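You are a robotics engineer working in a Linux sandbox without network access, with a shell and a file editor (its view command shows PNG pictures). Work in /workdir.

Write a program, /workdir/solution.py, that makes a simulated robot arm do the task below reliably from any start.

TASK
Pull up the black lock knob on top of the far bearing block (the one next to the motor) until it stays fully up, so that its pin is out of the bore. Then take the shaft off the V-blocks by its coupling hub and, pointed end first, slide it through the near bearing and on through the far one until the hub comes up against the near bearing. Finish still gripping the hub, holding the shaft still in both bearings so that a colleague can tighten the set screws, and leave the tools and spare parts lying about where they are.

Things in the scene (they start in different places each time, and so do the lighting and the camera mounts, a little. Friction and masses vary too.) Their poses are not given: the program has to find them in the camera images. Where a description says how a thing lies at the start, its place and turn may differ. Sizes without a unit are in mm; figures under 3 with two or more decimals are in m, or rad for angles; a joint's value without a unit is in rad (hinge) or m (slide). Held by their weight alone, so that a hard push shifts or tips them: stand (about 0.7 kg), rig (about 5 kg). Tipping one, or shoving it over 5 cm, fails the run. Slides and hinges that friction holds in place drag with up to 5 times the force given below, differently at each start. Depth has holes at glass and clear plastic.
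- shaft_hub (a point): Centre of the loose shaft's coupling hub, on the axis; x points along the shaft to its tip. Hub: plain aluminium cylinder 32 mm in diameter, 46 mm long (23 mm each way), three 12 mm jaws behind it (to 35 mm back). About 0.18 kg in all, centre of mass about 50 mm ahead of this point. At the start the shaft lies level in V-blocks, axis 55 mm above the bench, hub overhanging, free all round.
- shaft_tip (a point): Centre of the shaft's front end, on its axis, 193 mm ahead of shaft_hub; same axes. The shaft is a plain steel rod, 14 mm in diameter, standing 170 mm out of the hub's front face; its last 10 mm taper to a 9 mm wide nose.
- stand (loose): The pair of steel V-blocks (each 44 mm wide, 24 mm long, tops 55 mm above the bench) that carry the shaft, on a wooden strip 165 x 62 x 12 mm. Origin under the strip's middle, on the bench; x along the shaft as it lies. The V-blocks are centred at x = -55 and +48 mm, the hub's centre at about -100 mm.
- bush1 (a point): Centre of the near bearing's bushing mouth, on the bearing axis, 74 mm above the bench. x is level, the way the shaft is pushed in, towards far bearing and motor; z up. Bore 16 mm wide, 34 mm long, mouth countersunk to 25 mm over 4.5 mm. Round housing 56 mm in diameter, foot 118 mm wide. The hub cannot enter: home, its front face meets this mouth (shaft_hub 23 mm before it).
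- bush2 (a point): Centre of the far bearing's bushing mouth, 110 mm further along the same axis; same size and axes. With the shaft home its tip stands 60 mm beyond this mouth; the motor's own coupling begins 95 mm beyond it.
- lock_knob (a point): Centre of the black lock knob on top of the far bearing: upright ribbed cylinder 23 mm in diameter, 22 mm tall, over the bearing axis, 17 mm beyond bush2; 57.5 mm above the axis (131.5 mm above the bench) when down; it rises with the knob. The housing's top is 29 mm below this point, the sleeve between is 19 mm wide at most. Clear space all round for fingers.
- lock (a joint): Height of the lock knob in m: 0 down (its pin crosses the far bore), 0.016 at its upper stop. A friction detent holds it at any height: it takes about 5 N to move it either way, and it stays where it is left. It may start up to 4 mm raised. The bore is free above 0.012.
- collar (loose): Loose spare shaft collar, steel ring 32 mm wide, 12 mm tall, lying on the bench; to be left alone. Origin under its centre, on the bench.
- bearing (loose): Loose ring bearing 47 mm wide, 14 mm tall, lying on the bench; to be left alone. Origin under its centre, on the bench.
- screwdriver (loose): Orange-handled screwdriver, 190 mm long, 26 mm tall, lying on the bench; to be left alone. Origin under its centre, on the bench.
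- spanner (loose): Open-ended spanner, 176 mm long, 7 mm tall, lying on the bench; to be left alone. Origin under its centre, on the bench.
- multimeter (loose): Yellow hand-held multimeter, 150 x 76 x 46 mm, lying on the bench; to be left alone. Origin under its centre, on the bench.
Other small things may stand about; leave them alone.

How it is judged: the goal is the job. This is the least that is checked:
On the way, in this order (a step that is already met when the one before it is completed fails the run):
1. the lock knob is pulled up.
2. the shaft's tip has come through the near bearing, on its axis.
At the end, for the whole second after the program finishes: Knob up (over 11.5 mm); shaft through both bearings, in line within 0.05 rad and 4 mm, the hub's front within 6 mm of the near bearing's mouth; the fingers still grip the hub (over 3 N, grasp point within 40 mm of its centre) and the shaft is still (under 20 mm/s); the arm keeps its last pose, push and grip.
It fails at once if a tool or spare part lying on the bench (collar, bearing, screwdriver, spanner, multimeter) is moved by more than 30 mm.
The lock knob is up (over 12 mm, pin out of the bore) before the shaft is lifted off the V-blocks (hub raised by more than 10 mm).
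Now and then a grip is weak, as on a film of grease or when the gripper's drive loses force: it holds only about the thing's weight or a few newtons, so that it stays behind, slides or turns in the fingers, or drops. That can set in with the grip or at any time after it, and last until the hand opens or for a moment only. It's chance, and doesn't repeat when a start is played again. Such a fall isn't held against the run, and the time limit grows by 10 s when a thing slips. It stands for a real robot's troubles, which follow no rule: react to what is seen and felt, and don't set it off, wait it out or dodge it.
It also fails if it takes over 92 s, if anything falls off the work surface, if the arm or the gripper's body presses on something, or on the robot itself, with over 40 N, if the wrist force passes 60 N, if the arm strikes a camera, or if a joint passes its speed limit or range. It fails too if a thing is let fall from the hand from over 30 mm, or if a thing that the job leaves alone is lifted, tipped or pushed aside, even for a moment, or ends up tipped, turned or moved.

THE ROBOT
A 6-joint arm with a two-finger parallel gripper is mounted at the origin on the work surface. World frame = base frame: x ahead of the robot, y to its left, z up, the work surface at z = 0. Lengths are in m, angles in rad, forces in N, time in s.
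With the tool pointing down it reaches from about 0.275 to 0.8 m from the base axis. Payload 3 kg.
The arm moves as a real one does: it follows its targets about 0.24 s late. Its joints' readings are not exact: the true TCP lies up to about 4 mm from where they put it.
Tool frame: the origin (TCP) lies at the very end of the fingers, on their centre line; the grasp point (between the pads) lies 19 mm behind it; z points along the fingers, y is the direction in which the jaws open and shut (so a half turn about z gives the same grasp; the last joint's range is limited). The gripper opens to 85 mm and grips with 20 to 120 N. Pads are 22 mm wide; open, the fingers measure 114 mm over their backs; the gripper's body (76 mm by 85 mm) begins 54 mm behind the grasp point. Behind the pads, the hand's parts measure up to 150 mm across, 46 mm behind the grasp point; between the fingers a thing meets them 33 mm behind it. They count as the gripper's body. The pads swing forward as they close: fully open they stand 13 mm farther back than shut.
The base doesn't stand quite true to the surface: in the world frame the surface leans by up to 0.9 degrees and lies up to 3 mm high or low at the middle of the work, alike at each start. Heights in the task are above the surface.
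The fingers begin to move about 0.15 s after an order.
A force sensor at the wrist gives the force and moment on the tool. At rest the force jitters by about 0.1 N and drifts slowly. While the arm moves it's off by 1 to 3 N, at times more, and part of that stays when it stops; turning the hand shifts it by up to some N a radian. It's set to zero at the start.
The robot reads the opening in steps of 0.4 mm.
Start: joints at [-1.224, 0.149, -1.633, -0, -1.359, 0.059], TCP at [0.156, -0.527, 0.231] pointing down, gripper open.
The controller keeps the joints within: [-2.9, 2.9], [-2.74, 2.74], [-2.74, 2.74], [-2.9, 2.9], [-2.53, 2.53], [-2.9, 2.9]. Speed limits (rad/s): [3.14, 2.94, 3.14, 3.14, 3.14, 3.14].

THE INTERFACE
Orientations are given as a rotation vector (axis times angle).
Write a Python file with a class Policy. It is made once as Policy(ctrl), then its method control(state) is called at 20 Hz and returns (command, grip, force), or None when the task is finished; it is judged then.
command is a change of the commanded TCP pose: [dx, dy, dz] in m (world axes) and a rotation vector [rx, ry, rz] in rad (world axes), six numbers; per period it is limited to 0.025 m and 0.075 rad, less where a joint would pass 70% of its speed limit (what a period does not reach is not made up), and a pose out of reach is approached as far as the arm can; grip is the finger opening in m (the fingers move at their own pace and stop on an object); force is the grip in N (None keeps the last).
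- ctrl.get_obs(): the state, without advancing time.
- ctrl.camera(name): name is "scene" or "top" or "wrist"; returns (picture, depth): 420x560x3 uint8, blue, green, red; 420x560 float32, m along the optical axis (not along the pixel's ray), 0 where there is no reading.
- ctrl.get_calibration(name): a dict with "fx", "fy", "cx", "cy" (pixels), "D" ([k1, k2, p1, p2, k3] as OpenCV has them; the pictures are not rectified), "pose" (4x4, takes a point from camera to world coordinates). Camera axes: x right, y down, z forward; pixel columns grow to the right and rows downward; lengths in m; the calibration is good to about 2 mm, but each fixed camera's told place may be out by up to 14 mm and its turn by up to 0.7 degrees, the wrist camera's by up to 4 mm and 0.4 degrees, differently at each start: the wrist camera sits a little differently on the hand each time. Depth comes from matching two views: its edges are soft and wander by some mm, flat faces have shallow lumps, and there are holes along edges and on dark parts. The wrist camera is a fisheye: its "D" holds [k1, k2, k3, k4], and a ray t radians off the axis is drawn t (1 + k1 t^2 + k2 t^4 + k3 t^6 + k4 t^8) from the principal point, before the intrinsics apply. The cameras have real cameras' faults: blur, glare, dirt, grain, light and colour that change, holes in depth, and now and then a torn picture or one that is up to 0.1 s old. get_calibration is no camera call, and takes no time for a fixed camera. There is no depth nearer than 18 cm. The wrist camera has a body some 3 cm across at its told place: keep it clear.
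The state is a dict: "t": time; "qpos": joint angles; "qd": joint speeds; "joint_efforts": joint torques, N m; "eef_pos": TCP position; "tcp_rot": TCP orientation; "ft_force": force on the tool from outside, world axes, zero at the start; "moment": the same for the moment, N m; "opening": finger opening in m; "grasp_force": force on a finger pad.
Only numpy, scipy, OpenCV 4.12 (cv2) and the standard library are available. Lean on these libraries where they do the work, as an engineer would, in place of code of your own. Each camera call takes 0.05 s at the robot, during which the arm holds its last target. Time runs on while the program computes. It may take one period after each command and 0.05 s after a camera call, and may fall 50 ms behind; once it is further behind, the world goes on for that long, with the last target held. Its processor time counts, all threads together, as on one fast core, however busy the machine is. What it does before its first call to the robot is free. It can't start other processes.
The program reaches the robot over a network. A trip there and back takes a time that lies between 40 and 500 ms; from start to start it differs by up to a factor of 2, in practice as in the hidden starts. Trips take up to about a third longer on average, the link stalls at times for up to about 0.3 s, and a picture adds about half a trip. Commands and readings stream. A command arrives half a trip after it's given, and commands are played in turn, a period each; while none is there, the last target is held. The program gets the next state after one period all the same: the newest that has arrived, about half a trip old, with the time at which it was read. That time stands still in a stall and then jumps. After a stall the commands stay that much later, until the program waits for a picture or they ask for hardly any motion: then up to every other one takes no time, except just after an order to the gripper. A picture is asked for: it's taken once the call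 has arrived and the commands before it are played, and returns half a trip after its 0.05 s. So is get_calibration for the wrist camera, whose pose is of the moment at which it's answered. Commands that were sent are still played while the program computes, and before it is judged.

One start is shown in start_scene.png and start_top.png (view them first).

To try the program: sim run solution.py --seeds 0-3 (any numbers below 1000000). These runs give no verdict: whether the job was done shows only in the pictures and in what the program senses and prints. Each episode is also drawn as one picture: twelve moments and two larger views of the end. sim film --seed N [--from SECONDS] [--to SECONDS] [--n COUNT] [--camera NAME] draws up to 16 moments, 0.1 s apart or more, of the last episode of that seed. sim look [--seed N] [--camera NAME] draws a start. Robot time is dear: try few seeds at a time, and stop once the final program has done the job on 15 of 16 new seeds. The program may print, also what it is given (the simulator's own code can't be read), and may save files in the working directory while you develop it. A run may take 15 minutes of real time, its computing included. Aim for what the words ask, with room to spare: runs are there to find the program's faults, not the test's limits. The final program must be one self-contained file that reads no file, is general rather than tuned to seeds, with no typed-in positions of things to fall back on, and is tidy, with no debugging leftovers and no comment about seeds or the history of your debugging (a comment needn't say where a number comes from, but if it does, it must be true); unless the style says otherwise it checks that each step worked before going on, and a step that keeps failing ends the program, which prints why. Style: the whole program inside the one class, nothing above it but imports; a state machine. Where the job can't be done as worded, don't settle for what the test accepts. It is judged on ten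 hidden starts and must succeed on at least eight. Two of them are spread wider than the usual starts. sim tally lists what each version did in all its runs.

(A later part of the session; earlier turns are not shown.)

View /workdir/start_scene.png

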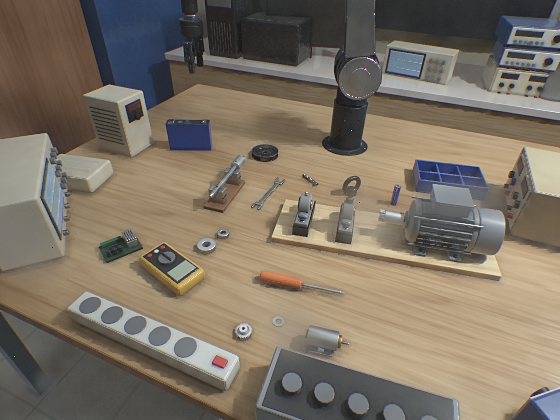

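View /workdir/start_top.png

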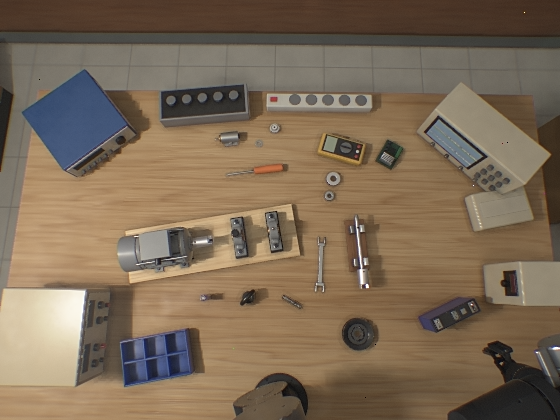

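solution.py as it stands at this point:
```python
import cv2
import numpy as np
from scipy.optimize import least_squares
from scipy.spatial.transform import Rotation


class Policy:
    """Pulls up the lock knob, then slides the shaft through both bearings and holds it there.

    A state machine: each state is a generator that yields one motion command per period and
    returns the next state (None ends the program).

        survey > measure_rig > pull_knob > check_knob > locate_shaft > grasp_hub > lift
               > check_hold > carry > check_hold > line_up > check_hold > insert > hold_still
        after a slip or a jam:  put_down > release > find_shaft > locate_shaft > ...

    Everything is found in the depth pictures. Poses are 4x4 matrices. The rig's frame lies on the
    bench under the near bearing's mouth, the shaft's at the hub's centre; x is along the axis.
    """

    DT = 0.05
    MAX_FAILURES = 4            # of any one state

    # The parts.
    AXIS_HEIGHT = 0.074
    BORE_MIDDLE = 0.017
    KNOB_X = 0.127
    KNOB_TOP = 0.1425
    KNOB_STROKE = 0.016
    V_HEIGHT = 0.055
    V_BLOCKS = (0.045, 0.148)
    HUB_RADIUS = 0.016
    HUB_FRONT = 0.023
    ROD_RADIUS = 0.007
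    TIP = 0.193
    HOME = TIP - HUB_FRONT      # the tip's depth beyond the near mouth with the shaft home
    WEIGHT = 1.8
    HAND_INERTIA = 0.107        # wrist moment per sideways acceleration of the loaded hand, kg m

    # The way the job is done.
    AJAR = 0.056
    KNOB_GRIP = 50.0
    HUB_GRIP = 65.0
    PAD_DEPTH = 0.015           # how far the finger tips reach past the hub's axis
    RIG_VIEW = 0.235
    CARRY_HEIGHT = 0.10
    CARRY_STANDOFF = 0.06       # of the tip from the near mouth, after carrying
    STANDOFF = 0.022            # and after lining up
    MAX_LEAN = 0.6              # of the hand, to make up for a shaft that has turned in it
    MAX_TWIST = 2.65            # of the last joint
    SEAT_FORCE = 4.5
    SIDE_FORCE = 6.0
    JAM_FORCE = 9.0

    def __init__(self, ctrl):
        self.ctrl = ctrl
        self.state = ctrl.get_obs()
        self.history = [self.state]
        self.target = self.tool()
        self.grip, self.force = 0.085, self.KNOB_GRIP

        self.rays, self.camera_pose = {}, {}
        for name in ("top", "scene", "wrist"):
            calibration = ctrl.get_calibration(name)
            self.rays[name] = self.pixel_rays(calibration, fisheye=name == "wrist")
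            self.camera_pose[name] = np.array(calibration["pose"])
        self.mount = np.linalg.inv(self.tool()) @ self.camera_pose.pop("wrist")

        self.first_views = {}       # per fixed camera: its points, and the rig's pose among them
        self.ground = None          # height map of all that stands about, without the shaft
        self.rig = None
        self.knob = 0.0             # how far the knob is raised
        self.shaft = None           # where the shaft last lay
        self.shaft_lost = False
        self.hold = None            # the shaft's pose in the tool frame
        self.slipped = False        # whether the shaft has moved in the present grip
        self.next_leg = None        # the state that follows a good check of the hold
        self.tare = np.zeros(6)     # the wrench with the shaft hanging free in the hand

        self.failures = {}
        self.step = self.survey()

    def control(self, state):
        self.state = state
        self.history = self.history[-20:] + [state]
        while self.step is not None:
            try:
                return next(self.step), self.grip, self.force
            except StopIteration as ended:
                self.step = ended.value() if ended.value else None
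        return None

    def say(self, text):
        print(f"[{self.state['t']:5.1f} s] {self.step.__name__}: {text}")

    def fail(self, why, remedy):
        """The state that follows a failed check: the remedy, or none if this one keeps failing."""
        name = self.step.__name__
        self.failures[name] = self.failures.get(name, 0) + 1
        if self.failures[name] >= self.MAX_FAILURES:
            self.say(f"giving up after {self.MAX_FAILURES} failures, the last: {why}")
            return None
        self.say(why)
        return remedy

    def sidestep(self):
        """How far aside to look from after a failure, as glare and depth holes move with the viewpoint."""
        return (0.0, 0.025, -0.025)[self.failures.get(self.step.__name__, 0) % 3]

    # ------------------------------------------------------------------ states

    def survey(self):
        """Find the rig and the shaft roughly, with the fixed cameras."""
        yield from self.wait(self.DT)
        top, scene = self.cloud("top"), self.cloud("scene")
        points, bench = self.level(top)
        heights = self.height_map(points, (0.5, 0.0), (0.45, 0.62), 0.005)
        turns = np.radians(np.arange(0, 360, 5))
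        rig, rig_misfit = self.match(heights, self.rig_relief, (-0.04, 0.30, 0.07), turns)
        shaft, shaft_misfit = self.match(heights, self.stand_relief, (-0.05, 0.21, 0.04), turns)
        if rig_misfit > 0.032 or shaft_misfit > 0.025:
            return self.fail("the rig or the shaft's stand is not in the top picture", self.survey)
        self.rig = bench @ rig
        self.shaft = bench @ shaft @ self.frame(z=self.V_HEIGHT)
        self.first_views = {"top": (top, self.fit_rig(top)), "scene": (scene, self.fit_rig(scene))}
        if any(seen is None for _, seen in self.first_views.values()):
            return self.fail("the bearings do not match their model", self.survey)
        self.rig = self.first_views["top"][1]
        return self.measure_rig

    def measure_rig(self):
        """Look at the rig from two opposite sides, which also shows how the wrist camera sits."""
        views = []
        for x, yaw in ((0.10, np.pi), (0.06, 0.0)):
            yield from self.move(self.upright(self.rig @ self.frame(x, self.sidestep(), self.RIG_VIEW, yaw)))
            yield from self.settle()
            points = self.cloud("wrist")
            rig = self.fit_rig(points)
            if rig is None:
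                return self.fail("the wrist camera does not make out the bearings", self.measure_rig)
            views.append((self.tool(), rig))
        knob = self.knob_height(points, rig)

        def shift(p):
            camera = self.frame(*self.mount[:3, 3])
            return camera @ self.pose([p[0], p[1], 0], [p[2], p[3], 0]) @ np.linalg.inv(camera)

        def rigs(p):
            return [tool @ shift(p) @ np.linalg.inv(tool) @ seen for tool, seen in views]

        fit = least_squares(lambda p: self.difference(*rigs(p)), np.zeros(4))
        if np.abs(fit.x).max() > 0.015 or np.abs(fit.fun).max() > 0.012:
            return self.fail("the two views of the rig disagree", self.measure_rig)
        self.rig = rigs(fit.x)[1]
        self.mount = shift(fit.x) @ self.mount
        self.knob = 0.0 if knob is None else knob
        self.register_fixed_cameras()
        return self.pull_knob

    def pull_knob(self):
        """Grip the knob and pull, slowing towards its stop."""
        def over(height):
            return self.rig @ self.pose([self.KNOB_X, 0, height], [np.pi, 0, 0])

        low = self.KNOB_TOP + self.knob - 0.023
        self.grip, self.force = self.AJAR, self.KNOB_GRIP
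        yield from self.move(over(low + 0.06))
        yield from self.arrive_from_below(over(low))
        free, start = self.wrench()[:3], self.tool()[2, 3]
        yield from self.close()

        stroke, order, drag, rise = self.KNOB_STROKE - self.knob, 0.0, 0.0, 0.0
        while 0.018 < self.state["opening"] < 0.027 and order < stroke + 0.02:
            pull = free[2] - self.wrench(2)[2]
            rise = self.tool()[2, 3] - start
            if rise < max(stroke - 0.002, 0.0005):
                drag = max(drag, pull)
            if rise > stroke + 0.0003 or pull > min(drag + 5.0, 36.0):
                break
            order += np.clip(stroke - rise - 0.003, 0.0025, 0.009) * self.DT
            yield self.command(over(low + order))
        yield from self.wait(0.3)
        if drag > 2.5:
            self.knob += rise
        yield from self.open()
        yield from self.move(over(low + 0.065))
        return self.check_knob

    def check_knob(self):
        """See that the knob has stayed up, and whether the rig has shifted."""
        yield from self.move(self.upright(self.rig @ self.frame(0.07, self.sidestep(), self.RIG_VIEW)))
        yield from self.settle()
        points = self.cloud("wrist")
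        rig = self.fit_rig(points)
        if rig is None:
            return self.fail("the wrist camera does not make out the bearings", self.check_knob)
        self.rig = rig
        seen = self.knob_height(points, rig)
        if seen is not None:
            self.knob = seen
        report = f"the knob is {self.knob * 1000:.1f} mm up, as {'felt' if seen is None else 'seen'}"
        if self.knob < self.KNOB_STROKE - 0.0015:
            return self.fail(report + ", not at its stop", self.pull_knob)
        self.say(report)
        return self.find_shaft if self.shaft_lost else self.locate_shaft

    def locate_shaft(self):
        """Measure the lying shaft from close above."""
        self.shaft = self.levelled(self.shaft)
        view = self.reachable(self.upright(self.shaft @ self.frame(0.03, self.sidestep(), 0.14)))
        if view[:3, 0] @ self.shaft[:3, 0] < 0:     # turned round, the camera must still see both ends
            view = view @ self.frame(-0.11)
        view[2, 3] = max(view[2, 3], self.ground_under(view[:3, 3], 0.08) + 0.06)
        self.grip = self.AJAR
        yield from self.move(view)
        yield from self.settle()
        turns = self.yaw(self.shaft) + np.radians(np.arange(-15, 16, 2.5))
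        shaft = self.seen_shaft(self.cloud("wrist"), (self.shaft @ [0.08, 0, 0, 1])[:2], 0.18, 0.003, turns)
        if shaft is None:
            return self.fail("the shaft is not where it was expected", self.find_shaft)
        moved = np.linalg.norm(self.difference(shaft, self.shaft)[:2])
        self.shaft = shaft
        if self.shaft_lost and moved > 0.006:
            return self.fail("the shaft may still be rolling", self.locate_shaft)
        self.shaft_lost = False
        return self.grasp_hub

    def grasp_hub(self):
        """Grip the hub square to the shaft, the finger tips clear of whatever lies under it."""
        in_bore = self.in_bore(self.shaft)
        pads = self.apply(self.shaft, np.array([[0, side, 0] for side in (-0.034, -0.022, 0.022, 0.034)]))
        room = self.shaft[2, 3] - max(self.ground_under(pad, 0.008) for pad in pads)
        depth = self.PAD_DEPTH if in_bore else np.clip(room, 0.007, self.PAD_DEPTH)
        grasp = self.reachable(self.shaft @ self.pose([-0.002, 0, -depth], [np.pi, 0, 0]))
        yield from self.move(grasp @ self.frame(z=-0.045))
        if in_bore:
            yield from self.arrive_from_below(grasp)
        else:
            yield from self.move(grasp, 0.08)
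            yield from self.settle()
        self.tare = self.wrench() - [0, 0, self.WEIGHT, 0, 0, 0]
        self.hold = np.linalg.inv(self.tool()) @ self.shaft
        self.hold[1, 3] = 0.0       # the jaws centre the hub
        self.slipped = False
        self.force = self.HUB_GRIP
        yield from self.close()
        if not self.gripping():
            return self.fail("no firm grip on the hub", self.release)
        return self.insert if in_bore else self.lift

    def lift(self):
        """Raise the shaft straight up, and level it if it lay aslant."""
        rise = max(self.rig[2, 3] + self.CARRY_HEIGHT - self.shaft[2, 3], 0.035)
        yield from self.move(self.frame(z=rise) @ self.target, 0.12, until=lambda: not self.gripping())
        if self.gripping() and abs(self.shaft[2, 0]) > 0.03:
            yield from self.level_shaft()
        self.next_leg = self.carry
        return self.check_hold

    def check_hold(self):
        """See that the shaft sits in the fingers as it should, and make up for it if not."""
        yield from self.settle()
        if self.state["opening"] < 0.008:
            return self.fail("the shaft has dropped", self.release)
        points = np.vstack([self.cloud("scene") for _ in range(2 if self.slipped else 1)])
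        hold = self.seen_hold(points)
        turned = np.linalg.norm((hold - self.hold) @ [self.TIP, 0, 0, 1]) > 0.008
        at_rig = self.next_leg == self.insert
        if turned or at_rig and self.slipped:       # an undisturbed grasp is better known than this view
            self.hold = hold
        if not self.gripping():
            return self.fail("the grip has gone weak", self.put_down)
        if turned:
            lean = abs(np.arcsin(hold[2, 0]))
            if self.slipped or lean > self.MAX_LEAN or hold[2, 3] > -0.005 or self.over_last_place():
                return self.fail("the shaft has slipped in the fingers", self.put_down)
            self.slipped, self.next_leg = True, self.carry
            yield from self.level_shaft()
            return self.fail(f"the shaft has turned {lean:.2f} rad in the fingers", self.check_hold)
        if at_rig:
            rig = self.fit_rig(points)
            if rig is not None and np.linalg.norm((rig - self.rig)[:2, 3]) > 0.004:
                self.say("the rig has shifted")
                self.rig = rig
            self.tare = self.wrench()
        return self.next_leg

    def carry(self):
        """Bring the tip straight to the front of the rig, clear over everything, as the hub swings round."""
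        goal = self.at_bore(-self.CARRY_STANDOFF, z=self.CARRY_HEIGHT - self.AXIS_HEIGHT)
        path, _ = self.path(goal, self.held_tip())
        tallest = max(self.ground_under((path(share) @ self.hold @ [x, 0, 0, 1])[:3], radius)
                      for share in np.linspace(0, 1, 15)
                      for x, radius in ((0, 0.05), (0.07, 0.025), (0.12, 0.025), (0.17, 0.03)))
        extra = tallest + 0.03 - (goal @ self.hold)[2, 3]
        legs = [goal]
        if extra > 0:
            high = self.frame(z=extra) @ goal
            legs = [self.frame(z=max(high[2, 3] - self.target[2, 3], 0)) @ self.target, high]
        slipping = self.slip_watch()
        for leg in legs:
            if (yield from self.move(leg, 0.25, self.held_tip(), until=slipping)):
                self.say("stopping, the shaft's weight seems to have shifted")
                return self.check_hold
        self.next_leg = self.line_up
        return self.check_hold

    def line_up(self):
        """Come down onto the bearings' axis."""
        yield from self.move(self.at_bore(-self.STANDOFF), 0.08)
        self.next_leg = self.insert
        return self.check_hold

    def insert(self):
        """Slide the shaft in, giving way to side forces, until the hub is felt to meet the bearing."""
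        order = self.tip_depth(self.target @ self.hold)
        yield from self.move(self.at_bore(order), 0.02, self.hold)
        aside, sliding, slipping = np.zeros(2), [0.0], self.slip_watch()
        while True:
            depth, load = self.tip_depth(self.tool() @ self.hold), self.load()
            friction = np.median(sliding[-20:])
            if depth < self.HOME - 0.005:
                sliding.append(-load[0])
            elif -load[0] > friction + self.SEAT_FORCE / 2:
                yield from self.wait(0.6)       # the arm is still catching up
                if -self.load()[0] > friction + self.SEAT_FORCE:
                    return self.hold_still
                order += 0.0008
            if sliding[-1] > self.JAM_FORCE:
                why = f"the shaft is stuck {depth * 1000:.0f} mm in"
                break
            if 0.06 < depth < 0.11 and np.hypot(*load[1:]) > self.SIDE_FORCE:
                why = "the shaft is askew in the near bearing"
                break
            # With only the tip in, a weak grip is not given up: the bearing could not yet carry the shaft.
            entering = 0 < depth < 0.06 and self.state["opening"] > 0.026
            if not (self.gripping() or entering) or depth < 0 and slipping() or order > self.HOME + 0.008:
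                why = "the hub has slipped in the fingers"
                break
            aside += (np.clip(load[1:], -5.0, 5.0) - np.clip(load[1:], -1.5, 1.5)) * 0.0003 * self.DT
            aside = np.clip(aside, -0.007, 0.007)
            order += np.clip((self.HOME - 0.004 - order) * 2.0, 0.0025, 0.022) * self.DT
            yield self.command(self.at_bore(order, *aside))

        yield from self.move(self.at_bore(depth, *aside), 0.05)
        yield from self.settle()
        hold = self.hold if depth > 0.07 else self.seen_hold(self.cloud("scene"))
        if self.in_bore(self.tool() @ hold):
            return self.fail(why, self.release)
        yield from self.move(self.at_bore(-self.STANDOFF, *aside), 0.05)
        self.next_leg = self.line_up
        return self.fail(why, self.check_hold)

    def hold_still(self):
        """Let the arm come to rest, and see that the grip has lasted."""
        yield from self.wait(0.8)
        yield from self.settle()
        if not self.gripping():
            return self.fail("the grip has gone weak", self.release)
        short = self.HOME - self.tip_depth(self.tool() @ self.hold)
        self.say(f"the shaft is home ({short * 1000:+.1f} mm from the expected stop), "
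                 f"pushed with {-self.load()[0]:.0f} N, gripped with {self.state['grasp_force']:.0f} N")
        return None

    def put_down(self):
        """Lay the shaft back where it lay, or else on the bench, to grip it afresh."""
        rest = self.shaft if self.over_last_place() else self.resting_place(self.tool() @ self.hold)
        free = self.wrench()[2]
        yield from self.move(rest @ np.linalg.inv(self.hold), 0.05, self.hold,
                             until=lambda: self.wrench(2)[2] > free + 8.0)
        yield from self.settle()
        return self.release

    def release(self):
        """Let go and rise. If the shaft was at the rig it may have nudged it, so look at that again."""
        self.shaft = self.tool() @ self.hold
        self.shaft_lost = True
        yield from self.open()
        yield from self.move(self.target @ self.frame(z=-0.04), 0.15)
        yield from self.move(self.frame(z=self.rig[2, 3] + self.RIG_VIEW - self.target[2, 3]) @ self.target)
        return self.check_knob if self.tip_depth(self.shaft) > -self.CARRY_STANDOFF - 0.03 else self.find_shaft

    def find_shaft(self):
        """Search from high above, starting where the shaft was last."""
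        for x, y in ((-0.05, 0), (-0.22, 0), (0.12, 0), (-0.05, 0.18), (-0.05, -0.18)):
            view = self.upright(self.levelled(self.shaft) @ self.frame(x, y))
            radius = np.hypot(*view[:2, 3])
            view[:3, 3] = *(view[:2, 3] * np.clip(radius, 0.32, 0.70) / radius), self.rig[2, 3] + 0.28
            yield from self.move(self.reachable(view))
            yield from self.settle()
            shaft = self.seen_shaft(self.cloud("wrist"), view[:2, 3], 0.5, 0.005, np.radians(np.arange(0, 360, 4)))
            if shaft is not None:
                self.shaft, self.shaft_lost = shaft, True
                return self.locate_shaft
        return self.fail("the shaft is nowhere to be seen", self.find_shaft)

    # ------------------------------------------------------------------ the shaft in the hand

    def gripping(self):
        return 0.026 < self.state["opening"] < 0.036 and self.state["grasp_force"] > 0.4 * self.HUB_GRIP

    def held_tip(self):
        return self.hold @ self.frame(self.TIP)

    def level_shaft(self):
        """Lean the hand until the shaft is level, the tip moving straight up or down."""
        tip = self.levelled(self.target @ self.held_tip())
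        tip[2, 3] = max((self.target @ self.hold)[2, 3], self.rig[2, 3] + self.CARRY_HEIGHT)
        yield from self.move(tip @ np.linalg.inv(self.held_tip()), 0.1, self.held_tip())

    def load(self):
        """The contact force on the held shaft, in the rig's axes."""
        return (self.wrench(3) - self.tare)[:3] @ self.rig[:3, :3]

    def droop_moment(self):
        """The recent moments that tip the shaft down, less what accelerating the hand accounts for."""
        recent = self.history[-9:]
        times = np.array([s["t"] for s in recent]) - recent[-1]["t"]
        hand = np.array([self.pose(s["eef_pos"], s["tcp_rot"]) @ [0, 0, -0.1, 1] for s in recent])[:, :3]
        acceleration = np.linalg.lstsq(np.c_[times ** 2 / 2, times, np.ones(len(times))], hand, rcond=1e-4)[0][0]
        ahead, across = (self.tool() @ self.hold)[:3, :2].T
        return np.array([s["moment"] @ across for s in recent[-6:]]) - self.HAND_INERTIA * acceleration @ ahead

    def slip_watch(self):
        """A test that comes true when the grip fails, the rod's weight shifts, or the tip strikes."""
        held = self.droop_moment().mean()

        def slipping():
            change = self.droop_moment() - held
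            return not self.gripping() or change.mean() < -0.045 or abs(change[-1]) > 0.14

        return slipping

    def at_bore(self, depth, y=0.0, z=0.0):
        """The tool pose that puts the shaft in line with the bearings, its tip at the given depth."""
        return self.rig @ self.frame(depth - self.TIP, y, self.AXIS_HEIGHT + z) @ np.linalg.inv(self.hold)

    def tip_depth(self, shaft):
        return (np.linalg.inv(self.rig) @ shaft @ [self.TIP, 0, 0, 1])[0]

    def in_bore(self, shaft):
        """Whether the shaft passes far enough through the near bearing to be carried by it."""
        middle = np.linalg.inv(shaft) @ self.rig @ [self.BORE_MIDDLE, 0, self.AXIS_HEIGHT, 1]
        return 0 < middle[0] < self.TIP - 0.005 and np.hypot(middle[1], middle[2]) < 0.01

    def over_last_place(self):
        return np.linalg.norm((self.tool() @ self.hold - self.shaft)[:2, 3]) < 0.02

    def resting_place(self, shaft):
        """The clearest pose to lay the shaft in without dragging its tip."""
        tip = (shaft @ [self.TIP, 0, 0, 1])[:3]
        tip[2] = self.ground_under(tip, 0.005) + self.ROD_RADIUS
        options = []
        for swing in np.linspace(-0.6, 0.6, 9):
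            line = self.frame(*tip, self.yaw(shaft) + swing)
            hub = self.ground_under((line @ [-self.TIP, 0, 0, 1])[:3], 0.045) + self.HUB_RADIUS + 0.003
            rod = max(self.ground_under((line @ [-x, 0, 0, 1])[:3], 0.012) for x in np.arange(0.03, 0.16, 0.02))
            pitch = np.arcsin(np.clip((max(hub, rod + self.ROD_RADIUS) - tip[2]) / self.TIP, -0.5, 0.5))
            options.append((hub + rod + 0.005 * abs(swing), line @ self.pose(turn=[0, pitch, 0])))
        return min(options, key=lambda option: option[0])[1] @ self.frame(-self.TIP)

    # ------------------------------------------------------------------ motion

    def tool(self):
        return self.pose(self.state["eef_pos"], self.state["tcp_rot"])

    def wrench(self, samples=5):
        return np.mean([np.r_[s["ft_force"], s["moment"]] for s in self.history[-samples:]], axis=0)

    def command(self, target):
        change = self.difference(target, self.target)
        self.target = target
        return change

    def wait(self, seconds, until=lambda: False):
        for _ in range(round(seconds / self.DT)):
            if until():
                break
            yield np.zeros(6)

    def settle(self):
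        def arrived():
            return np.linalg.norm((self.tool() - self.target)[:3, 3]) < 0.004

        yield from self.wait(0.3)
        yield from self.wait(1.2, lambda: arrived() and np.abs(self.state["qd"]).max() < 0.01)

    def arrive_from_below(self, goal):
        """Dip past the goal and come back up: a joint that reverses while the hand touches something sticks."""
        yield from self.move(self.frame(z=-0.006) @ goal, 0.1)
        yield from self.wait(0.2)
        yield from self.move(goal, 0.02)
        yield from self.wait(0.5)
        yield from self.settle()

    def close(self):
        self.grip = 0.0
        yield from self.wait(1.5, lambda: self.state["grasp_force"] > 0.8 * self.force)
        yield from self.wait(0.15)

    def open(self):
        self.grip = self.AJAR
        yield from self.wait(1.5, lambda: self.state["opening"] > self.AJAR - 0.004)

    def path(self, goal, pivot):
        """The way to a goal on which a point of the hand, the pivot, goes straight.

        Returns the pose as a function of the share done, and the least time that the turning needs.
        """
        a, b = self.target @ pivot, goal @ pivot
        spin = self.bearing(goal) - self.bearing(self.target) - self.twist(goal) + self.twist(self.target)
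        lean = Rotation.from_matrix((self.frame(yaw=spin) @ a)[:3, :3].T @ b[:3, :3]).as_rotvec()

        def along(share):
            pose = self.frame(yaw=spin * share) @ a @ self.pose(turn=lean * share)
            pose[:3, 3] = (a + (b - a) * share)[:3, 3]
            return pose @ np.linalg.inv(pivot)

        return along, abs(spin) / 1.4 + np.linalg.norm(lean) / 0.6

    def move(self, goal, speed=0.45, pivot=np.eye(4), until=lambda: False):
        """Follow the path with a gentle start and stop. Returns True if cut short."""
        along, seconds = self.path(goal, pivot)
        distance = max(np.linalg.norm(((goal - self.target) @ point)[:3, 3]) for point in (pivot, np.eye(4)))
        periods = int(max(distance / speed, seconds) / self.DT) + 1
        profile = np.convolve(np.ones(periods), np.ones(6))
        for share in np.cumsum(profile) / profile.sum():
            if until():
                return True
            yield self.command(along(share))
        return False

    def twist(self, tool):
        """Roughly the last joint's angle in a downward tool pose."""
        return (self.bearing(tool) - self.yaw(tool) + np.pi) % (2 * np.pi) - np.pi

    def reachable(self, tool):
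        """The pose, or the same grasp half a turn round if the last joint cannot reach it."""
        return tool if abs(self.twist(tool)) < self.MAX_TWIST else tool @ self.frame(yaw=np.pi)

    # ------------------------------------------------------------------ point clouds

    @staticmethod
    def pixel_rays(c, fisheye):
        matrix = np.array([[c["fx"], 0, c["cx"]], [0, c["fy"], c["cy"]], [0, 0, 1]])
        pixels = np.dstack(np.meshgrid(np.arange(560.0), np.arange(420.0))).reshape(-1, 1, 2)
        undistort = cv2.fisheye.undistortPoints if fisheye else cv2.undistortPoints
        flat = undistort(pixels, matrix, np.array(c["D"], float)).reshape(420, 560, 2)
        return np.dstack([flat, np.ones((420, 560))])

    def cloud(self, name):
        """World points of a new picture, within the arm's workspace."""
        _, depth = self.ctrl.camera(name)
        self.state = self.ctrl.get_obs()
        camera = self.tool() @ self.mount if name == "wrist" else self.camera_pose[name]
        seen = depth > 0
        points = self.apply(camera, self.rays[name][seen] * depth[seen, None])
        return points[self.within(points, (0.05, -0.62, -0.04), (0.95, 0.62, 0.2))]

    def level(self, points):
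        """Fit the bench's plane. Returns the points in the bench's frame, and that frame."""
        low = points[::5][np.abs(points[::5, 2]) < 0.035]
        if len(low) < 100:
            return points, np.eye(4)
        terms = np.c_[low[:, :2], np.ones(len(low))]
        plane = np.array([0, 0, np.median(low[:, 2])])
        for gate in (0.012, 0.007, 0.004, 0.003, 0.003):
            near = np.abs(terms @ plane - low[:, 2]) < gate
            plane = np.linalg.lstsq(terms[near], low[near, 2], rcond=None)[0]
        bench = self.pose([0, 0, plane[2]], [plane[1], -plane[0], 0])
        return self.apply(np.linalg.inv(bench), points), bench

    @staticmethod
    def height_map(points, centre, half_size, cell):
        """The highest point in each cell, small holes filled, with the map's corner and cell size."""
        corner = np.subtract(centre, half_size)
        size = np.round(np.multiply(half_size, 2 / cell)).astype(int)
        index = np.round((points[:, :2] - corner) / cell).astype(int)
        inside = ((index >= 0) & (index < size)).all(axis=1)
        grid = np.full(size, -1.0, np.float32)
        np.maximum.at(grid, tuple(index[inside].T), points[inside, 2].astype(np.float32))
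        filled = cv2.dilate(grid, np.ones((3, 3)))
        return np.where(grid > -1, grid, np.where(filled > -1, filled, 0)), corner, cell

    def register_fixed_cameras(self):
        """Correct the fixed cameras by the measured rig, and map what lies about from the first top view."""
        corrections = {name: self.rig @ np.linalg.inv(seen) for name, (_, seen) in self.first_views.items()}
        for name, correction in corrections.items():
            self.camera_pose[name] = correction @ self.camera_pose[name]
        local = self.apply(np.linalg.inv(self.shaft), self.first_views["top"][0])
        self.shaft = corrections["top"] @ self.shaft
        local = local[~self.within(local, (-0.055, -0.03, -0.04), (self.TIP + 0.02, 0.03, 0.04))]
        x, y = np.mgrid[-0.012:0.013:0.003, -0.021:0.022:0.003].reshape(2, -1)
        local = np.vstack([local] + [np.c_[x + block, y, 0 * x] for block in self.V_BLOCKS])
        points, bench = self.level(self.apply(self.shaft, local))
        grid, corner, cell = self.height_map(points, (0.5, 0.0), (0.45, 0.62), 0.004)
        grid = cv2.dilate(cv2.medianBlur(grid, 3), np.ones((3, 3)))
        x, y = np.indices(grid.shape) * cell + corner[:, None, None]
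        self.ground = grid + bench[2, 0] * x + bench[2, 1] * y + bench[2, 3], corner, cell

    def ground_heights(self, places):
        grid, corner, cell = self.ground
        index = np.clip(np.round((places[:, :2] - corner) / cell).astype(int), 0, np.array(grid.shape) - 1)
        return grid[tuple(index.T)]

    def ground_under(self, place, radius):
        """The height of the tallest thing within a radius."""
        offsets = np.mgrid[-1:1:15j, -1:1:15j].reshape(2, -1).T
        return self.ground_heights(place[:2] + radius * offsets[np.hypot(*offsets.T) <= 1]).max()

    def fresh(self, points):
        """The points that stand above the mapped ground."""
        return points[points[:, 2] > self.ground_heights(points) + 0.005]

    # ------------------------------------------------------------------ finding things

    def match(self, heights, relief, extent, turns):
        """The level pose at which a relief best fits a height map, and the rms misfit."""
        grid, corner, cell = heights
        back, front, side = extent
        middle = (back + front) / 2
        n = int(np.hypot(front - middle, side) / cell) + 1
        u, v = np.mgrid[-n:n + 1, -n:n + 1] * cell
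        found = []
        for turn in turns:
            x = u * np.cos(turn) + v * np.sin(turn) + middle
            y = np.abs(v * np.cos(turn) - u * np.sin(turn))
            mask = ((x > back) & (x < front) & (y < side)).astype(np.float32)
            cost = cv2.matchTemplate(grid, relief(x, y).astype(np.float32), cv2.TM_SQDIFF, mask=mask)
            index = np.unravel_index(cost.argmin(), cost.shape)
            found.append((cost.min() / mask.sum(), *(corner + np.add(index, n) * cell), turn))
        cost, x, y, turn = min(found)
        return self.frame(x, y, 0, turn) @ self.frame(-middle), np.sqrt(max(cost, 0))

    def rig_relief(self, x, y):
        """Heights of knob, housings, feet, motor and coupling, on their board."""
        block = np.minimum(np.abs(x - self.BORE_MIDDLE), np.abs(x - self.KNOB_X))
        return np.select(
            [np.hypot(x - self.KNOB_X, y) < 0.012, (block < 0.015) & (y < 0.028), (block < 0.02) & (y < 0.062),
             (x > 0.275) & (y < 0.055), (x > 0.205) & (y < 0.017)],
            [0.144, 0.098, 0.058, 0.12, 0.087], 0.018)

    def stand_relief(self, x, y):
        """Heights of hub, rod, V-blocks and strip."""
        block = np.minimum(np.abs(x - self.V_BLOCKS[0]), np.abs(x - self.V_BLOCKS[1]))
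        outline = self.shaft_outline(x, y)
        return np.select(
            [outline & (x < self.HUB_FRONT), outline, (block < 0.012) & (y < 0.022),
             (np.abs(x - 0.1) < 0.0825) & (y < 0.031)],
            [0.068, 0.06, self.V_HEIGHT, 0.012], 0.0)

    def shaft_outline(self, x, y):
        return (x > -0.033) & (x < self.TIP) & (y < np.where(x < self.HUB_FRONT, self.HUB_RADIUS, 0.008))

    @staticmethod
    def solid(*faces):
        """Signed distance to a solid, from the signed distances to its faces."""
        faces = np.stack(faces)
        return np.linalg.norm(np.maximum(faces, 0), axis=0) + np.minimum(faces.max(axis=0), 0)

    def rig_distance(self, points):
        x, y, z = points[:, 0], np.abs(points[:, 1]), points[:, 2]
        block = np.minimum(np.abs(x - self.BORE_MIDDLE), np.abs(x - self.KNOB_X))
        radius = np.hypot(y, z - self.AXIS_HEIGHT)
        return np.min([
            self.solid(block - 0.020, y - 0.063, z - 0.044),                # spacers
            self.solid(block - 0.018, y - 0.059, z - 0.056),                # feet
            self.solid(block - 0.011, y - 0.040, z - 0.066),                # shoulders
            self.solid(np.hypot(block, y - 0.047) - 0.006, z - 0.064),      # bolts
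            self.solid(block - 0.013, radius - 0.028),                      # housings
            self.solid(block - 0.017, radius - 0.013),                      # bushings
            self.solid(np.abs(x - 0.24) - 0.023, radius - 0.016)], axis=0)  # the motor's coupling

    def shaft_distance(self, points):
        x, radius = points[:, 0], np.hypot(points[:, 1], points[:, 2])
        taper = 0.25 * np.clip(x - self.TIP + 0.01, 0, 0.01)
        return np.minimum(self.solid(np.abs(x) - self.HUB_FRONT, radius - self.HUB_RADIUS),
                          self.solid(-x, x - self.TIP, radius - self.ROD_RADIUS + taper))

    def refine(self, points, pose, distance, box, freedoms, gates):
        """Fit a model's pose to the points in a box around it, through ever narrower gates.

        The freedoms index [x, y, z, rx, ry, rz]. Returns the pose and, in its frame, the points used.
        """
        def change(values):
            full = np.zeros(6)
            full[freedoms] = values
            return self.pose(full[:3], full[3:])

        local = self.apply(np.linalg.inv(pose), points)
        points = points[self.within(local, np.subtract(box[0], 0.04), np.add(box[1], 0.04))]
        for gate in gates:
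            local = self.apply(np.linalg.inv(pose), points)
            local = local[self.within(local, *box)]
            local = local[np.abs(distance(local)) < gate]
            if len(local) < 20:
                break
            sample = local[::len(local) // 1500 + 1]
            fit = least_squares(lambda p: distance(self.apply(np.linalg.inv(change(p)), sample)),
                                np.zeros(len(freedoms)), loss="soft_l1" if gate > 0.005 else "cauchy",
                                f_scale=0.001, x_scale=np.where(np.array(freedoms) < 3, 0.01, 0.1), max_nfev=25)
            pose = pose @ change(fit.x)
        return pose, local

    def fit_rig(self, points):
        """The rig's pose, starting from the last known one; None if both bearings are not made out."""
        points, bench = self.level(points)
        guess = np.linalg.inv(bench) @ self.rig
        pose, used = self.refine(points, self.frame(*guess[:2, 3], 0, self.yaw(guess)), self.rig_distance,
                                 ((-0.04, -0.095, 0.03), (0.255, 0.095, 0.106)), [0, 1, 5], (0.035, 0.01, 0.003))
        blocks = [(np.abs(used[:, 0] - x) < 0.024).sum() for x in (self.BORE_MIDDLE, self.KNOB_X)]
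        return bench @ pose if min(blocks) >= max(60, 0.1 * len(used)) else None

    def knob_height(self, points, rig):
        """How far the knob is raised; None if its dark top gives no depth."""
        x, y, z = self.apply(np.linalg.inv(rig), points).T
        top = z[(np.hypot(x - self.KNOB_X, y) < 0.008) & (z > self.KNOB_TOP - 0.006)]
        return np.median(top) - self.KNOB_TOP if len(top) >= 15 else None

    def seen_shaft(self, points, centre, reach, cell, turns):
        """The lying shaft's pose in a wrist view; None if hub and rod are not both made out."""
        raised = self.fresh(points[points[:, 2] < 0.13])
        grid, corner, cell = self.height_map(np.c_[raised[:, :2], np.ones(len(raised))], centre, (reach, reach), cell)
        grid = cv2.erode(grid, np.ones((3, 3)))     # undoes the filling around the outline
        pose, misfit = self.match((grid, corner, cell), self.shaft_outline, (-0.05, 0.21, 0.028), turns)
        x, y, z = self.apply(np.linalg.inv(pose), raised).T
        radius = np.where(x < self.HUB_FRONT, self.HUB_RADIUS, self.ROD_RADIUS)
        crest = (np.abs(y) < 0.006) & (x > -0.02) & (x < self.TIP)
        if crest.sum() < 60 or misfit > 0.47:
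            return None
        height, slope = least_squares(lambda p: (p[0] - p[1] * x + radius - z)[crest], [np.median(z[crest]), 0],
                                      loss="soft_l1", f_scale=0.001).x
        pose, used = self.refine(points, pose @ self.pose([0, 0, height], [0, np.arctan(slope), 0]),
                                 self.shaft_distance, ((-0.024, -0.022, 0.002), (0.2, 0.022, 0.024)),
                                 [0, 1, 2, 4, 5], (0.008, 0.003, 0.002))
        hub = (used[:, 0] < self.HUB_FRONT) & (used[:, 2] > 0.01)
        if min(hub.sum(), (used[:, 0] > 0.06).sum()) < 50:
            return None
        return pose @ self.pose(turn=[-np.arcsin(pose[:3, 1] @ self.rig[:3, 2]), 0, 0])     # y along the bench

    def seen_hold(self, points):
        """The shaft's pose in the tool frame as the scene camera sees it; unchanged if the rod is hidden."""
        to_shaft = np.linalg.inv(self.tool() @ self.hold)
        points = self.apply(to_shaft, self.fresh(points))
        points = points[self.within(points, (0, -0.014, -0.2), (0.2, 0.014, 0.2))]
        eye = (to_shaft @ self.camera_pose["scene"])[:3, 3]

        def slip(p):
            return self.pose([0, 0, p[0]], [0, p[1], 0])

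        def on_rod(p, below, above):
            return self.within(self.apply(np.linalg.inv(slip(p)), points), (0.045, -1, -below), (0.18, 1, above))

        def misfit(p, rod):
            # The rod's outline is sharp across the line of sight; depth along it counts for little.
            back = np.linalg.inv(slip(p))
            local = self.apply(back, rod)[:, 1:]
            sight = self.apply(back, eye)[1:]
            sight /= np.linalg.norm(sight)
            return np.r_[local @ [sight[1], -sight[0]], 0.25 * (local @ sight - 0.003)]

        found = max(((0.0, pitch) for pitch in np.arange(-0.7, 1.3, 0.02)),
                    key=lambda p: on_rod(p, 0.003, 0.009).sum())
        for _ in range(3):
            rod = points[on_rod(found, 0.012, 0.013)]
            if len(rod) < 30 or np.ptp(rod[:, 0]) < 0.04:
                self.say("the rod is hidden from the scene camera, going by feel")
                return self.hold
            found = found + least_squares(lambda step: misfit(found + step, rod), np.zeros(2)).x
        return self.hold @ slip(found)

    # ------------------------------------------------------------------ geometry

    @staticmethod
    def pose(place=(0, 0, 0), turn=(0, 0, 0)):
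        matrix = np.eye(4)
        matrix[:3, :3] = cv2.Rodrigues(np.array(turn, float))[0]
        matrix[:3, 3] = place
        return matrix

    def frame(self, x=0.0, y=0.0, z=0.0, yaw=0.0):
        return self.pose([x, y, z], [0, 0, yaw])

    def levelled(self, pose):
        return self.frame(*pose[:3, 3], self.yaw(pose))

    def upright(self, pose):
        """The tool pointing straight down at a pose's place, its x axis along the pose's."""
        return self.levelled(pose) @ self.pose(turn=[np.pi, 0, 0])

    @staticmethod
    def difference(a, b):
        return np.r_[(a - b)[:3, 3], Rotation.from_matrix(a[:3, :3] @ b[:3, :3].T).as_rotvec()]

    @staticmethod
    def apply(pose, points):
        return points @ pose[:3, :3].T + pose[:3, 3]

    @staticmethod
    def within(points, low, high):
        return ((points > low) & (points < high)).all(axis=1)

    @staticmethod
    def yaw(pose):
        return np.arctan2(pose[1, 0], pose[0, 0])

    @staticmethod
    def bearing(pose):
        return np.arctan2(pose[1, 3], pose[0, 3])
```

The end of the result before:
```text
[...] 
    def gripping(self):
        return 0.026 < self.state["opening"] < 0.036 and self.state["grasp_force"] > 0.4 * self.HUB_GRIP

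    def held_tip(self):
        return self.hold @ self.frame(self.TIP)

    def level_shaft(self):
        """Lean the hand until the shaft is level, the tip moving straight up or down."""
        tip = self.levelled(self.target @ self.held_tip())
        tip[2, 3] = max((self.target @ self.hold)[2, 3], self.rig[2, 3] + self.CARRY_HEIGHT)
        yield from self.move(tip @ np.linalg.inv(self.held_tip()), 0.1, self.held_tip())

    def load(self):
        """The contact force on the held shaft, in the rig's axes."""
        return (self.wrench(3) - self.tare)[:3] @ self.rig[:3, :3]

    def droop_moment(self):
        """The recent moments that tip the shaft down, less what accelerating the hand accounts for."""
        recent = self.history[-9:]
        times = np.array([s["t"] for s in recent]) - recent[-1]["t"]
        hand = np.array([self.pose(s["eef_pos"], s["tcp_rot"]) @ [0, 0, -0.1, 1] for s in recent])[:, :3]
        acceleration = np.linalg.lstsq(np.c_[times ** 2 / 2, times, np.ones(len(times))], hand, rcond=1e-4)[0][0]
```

```bash
cd /workdir; python3 - <<'E'
s=open('solution.py').read()
i=s.index("        extra = tallest + 0.03"); j=s.index("        self.next_leg = self.line_up\n        return self.check_hold")
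s=s[:i]+'''        start, goal = (self.frame(z=max(tallest + 0.03 - (pose @ self.hold)[2, 3], 0)) @ pose
                       for pose in (self.target, goal))
        slipping = self.slip_watch()
        for leg in (start, goal) if start[2, 3] > self.target[2, 3] else (goal,):
            if (yield from self.move(leg, 0.25, self.held_tip(), until=slipping)):
                return self.fail("the shaft's weight seems to have shifted", self.check_hold)
'''+s[j:]
open('solution.py','w').write(s)
E
sim run solution.py --seeds 100-103
```

```text
seed 100: ran (43.47 s, 1.03 s of it while the program computed)
  peaks (forces smoothed over 0.04 s; joint_speed as a share of its limit): {'wrist_N': 11.13, 'joint_speed': 0.45}
  printed:
    [ 18.0 s] check_knob: the knob is 15.8 mm up, as seen
    [ 41.9 s] hold_still: the shaft is home (+0.0 mm from the expected stop), pushed with 7 N, gripped with 65 N
seed 101: ran (45.03 s, 0.62 s of it while the program computed)
  peaks (forces smoothed over 0.04 s; joint_speed as a share of its limit): {'wrist_N': 11.05, 'joint_speed': 0.45}
  printed:
    [ 18.3 s] check_knob: the knob is 15.1 mm up, as seen
    [ 43.5 s] hold_still: the shaft is home (-0.2 mm from the expected stop), pushed with 9 N, gripped with 64 N
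seed 102: ran (53.83 s, 1.1 s of it while the program computed)
  peaks (forces smoothed over 0.04 s; joint_speed as a share of its limit): {'wrist_N': 32.01, 'joint_speed': 0.45}
  printed:
    [ 18.6 s] check_knob: the knob is 15.6 mm up, as seen
    [ 24.5 s] check_hold: the grip has gone weak
    [ 52.4 s] hold_still: the shaft is home (-0.3 mm from the expected stop), pushed with 9 N, gripped with 65 N
seed 103: ran (45.0 s, 1.22 s of it while the program computed)
  peaks (forces smoothed over 0.04 s; joint_speed as a share of its limit): {'wrist_N': 16.83, 'joint_speed': 0.45}
  printed:
    [ 18.6 s] check_knob: the knob is 15.8 mm up, as seen
    [ 43.5 s] hold_still: the shaft is home (-0.7 mm from the expected stop), pushed with 9 N, gripped with 64 N
seed 100 drawn, picture: /workdir/pics/film_21_100.png
seed 101 drawn, picture: /workdir/pics/film_21_101.png
seed 102 drawn, picture: /workdir/pics/film_21_102.png
seed 103 drawn, picture: /workdir/pics/film_21_103.png
4 run
```

```bash
cd /workdir; cat > sheet.py <<'E'
import cv2,numpy as np,sys,glob
o=[]
for s in sys.argv[1:]:
    f=max(glob.glob(f'pics/film_*_{s}.png'),key=lambda n:int(n.split('_')[1])); im=cv2.imread(f)
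    a=np.vstack([im[0:225,0:300],im[450:675,900:1200]]); r=np.hstack([a,im[675:1125]]); cv2.putText(r,s,(320,60),0,1.2,(0,0,255),2); o.append(r)
cv2.imwrite('m.png',np.vstack(o))
E
python3 sheet.py 100 101 102 103; sim film --seed 102 --from 22.5 --to 30 --n 16 --camera wrist
```

View /workdir/m.png

```text
picture: /workdir/pics/part_3_102.png
```

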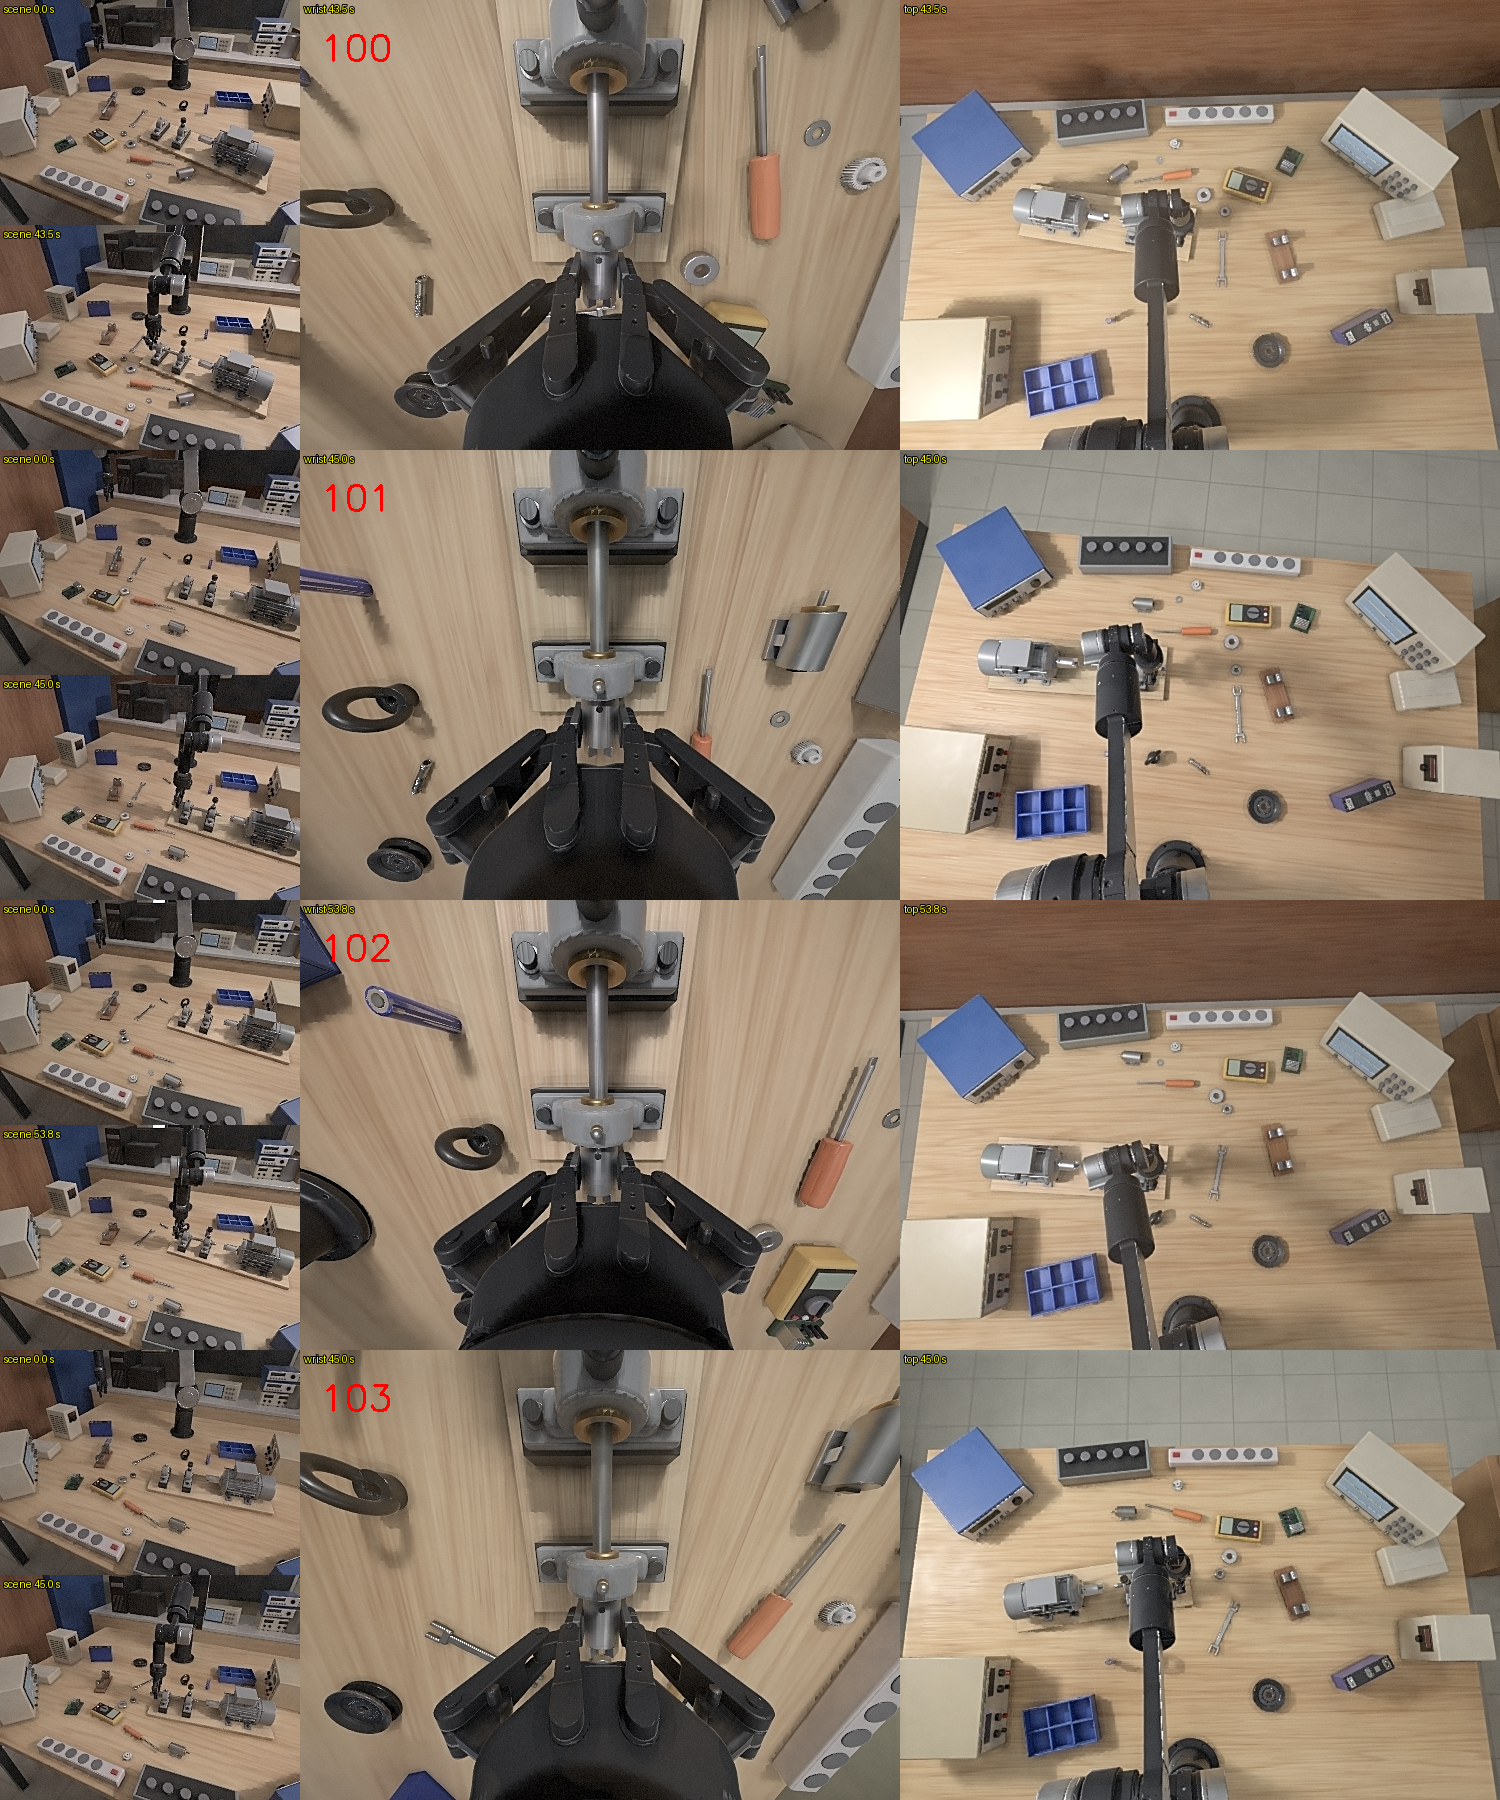

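View /workdir/pics/part_3_102.png

```bash
cd /workdir; python3 - <<'E'
import pickle,numpy as np
np.set_printoptions(linewidth=220,suppress=True,precision=1)
for k in range(4,17):
    D=pickle.load(open(f'data/r{k}.pkl','rb')); tr=D['tr']
    F=np.array([x[0]['ft_force'] for x in tr]); n=np.linalg.norm(F,axis=1); i=n.argmax()
    j=[a for a,x in enumerate(tr) if x[3]=='pull_knob' and x[0]['grasp_force']>30]; 
    print(k,tr[i][3],round(tr[i][0]['t'],1),F[i],'end of pull',F[j[-24:][::2],2])
    j=[a for a,x in enumerate(tr) if x[3]=='put_down']
    if j: print('   put_down',F[j][::3,2])
E
```

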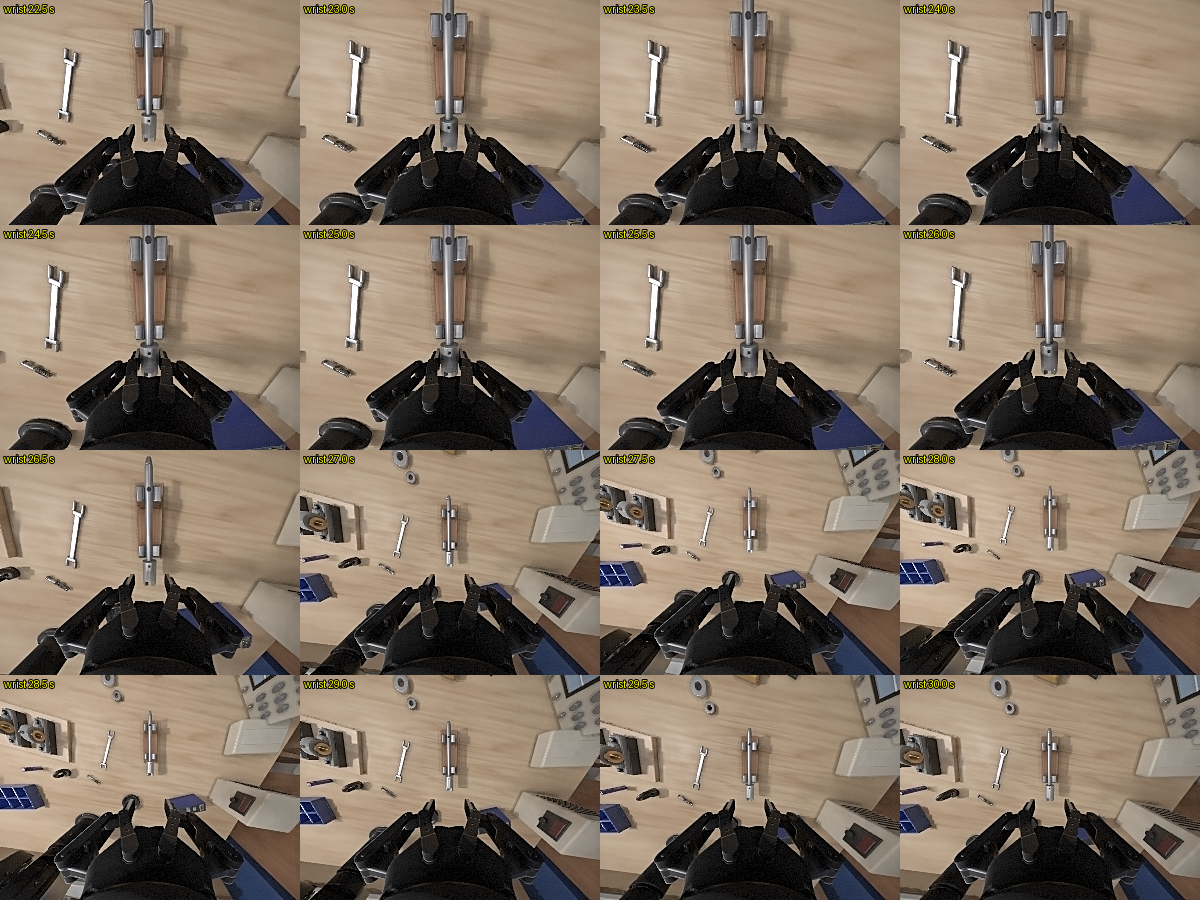

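```text
4 pull_knob 16.3 [ -3.3  -0.4 -16. ] end of pull [-12.4 -12.5 -12.3 -12.2 -12.1 -12.1 -12.2 -12.2 -12.4 -14.8 -14.7 -14.6]
5 pull_knob 11.8 [-13.1  -1.   10.7] end of pull [-12.6 -12.2 -12.5 -12.8 -12.4 -12.5 -12.6 -12.6 -14.9 -14.9 -14.9 -15. ]
6 pull_knob 15.4 [ -1.3  -1.4 -26.7] end of pull [-13.  -12.8 -13.  -12.8 -12.8 -13.  -13.8 -15.3 -15.3 -15.3 -15.5 -18. ]
7 pull_knob 16.0 [ -1.    0.1 -10.6] end of pull [-5.  -5.2 -5.2 -5.4 -5.1 -5.4 -4.9 -5.4 -5.1 -7.1 -7.3 -7. ]
8 check_hold 27.1 [ -1.3 -20.5  14.5] end of pull [-12.4 -12.1 -12.  -12.3 -12.4 -12.3 -12.5 -14.  -14.7 -15.  -14.9 -22.7]
   put_down [-2.5 -2.4 -2.  -2.3 -2.8 -1.9 -3.3 -2.6 -2.2 -3.2 -2.9 -3.  -2.4]
9 pull_knob 15.8 [ -4.7  -1.8 -15.4] end of pull [-12.2 -12.3 -12.1 -12.2 -12.1 -11.9 -12.2 -12.3 -15.2 -15.1 -15.2 -15.4]
10 pull_knob 16.1 [ -0.8  -1.5 -22.1] end of pull [-12.4 -12.1 -12.3 -12.3 -12.3 -12.6 -12.5 -12.7 -15.3 -14.9 -15.1 -15.9]
11 insert 57.0 [-5.4  6.3 25.8] end of pull [-12.5 -12.1 -12.5 -12.4 -12.4 -12.4 -12.2 -14.  -15.  -14.9 -15.4 -17.4]
12 pull_knob 16.2 [ -3.7   2.9 -14.6] end of pull [-12.7 -12.7 -12.3 -12.7 -12.3 -12.6 -12.7 -12.5 -12.5 -14.2 -14.4 -14.6]
   put_down [-1.5 -0.9 -1.1 -0.7 -0.9 -0.9 -2.2 -1.4 -1.3 -1.3 -1.7 -1.  -1.  -0.9 -0.9 -0.9 -1.4 -1.6 -1.6 -1.1 -1.3 -1.1 -1.7 -1.3 -1.2 -1.  -1.3 -1.9 -1.7 -1.4 -2.2 -2.1 -1.3 -1.7]
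13 insert 72.9 [ -9.8 -19.8  22.8] end of pull [-11.  -10.8 -10.9 -10.7 -10.9 -10.7 -10.4 -13.4 -13.2 -13.6 -13.4 -14.3]
14 lift 39.6 [ 1.3 -1.6 19.6] end of pull [-12.7 -12.8 -12.7 -12.7 -12.7 -12.9 -13.6 -15.  -15.1 -15.2 -16.  -16. ]
   put_down [-1.3 -1.6 -1.5 -1.5 -1.6 -1.6 -1.8 -1.2 -1.1 -2.  -1.7 -1.2 -1.3 -1.6 -1.  -1.1 -1.2 -1.5 -1.3]
15 pull_knob 22.1 [-14.    3.4   8.8] end of pull [-9.2 -9.2 -8.8 -8.7 -8.8 -8.7 -8.7 -8.6 -8.6 -8.8 -9.8 -9.8]
16 pull_knob 16.7 [  2.2   8.9 -19.7] end of pull [-12.3 -12.4 -12.4 -12.8 -12.6 -12.6 -12.3 -14.8 -14.6 -14.6 -14.7 -15. ]
```

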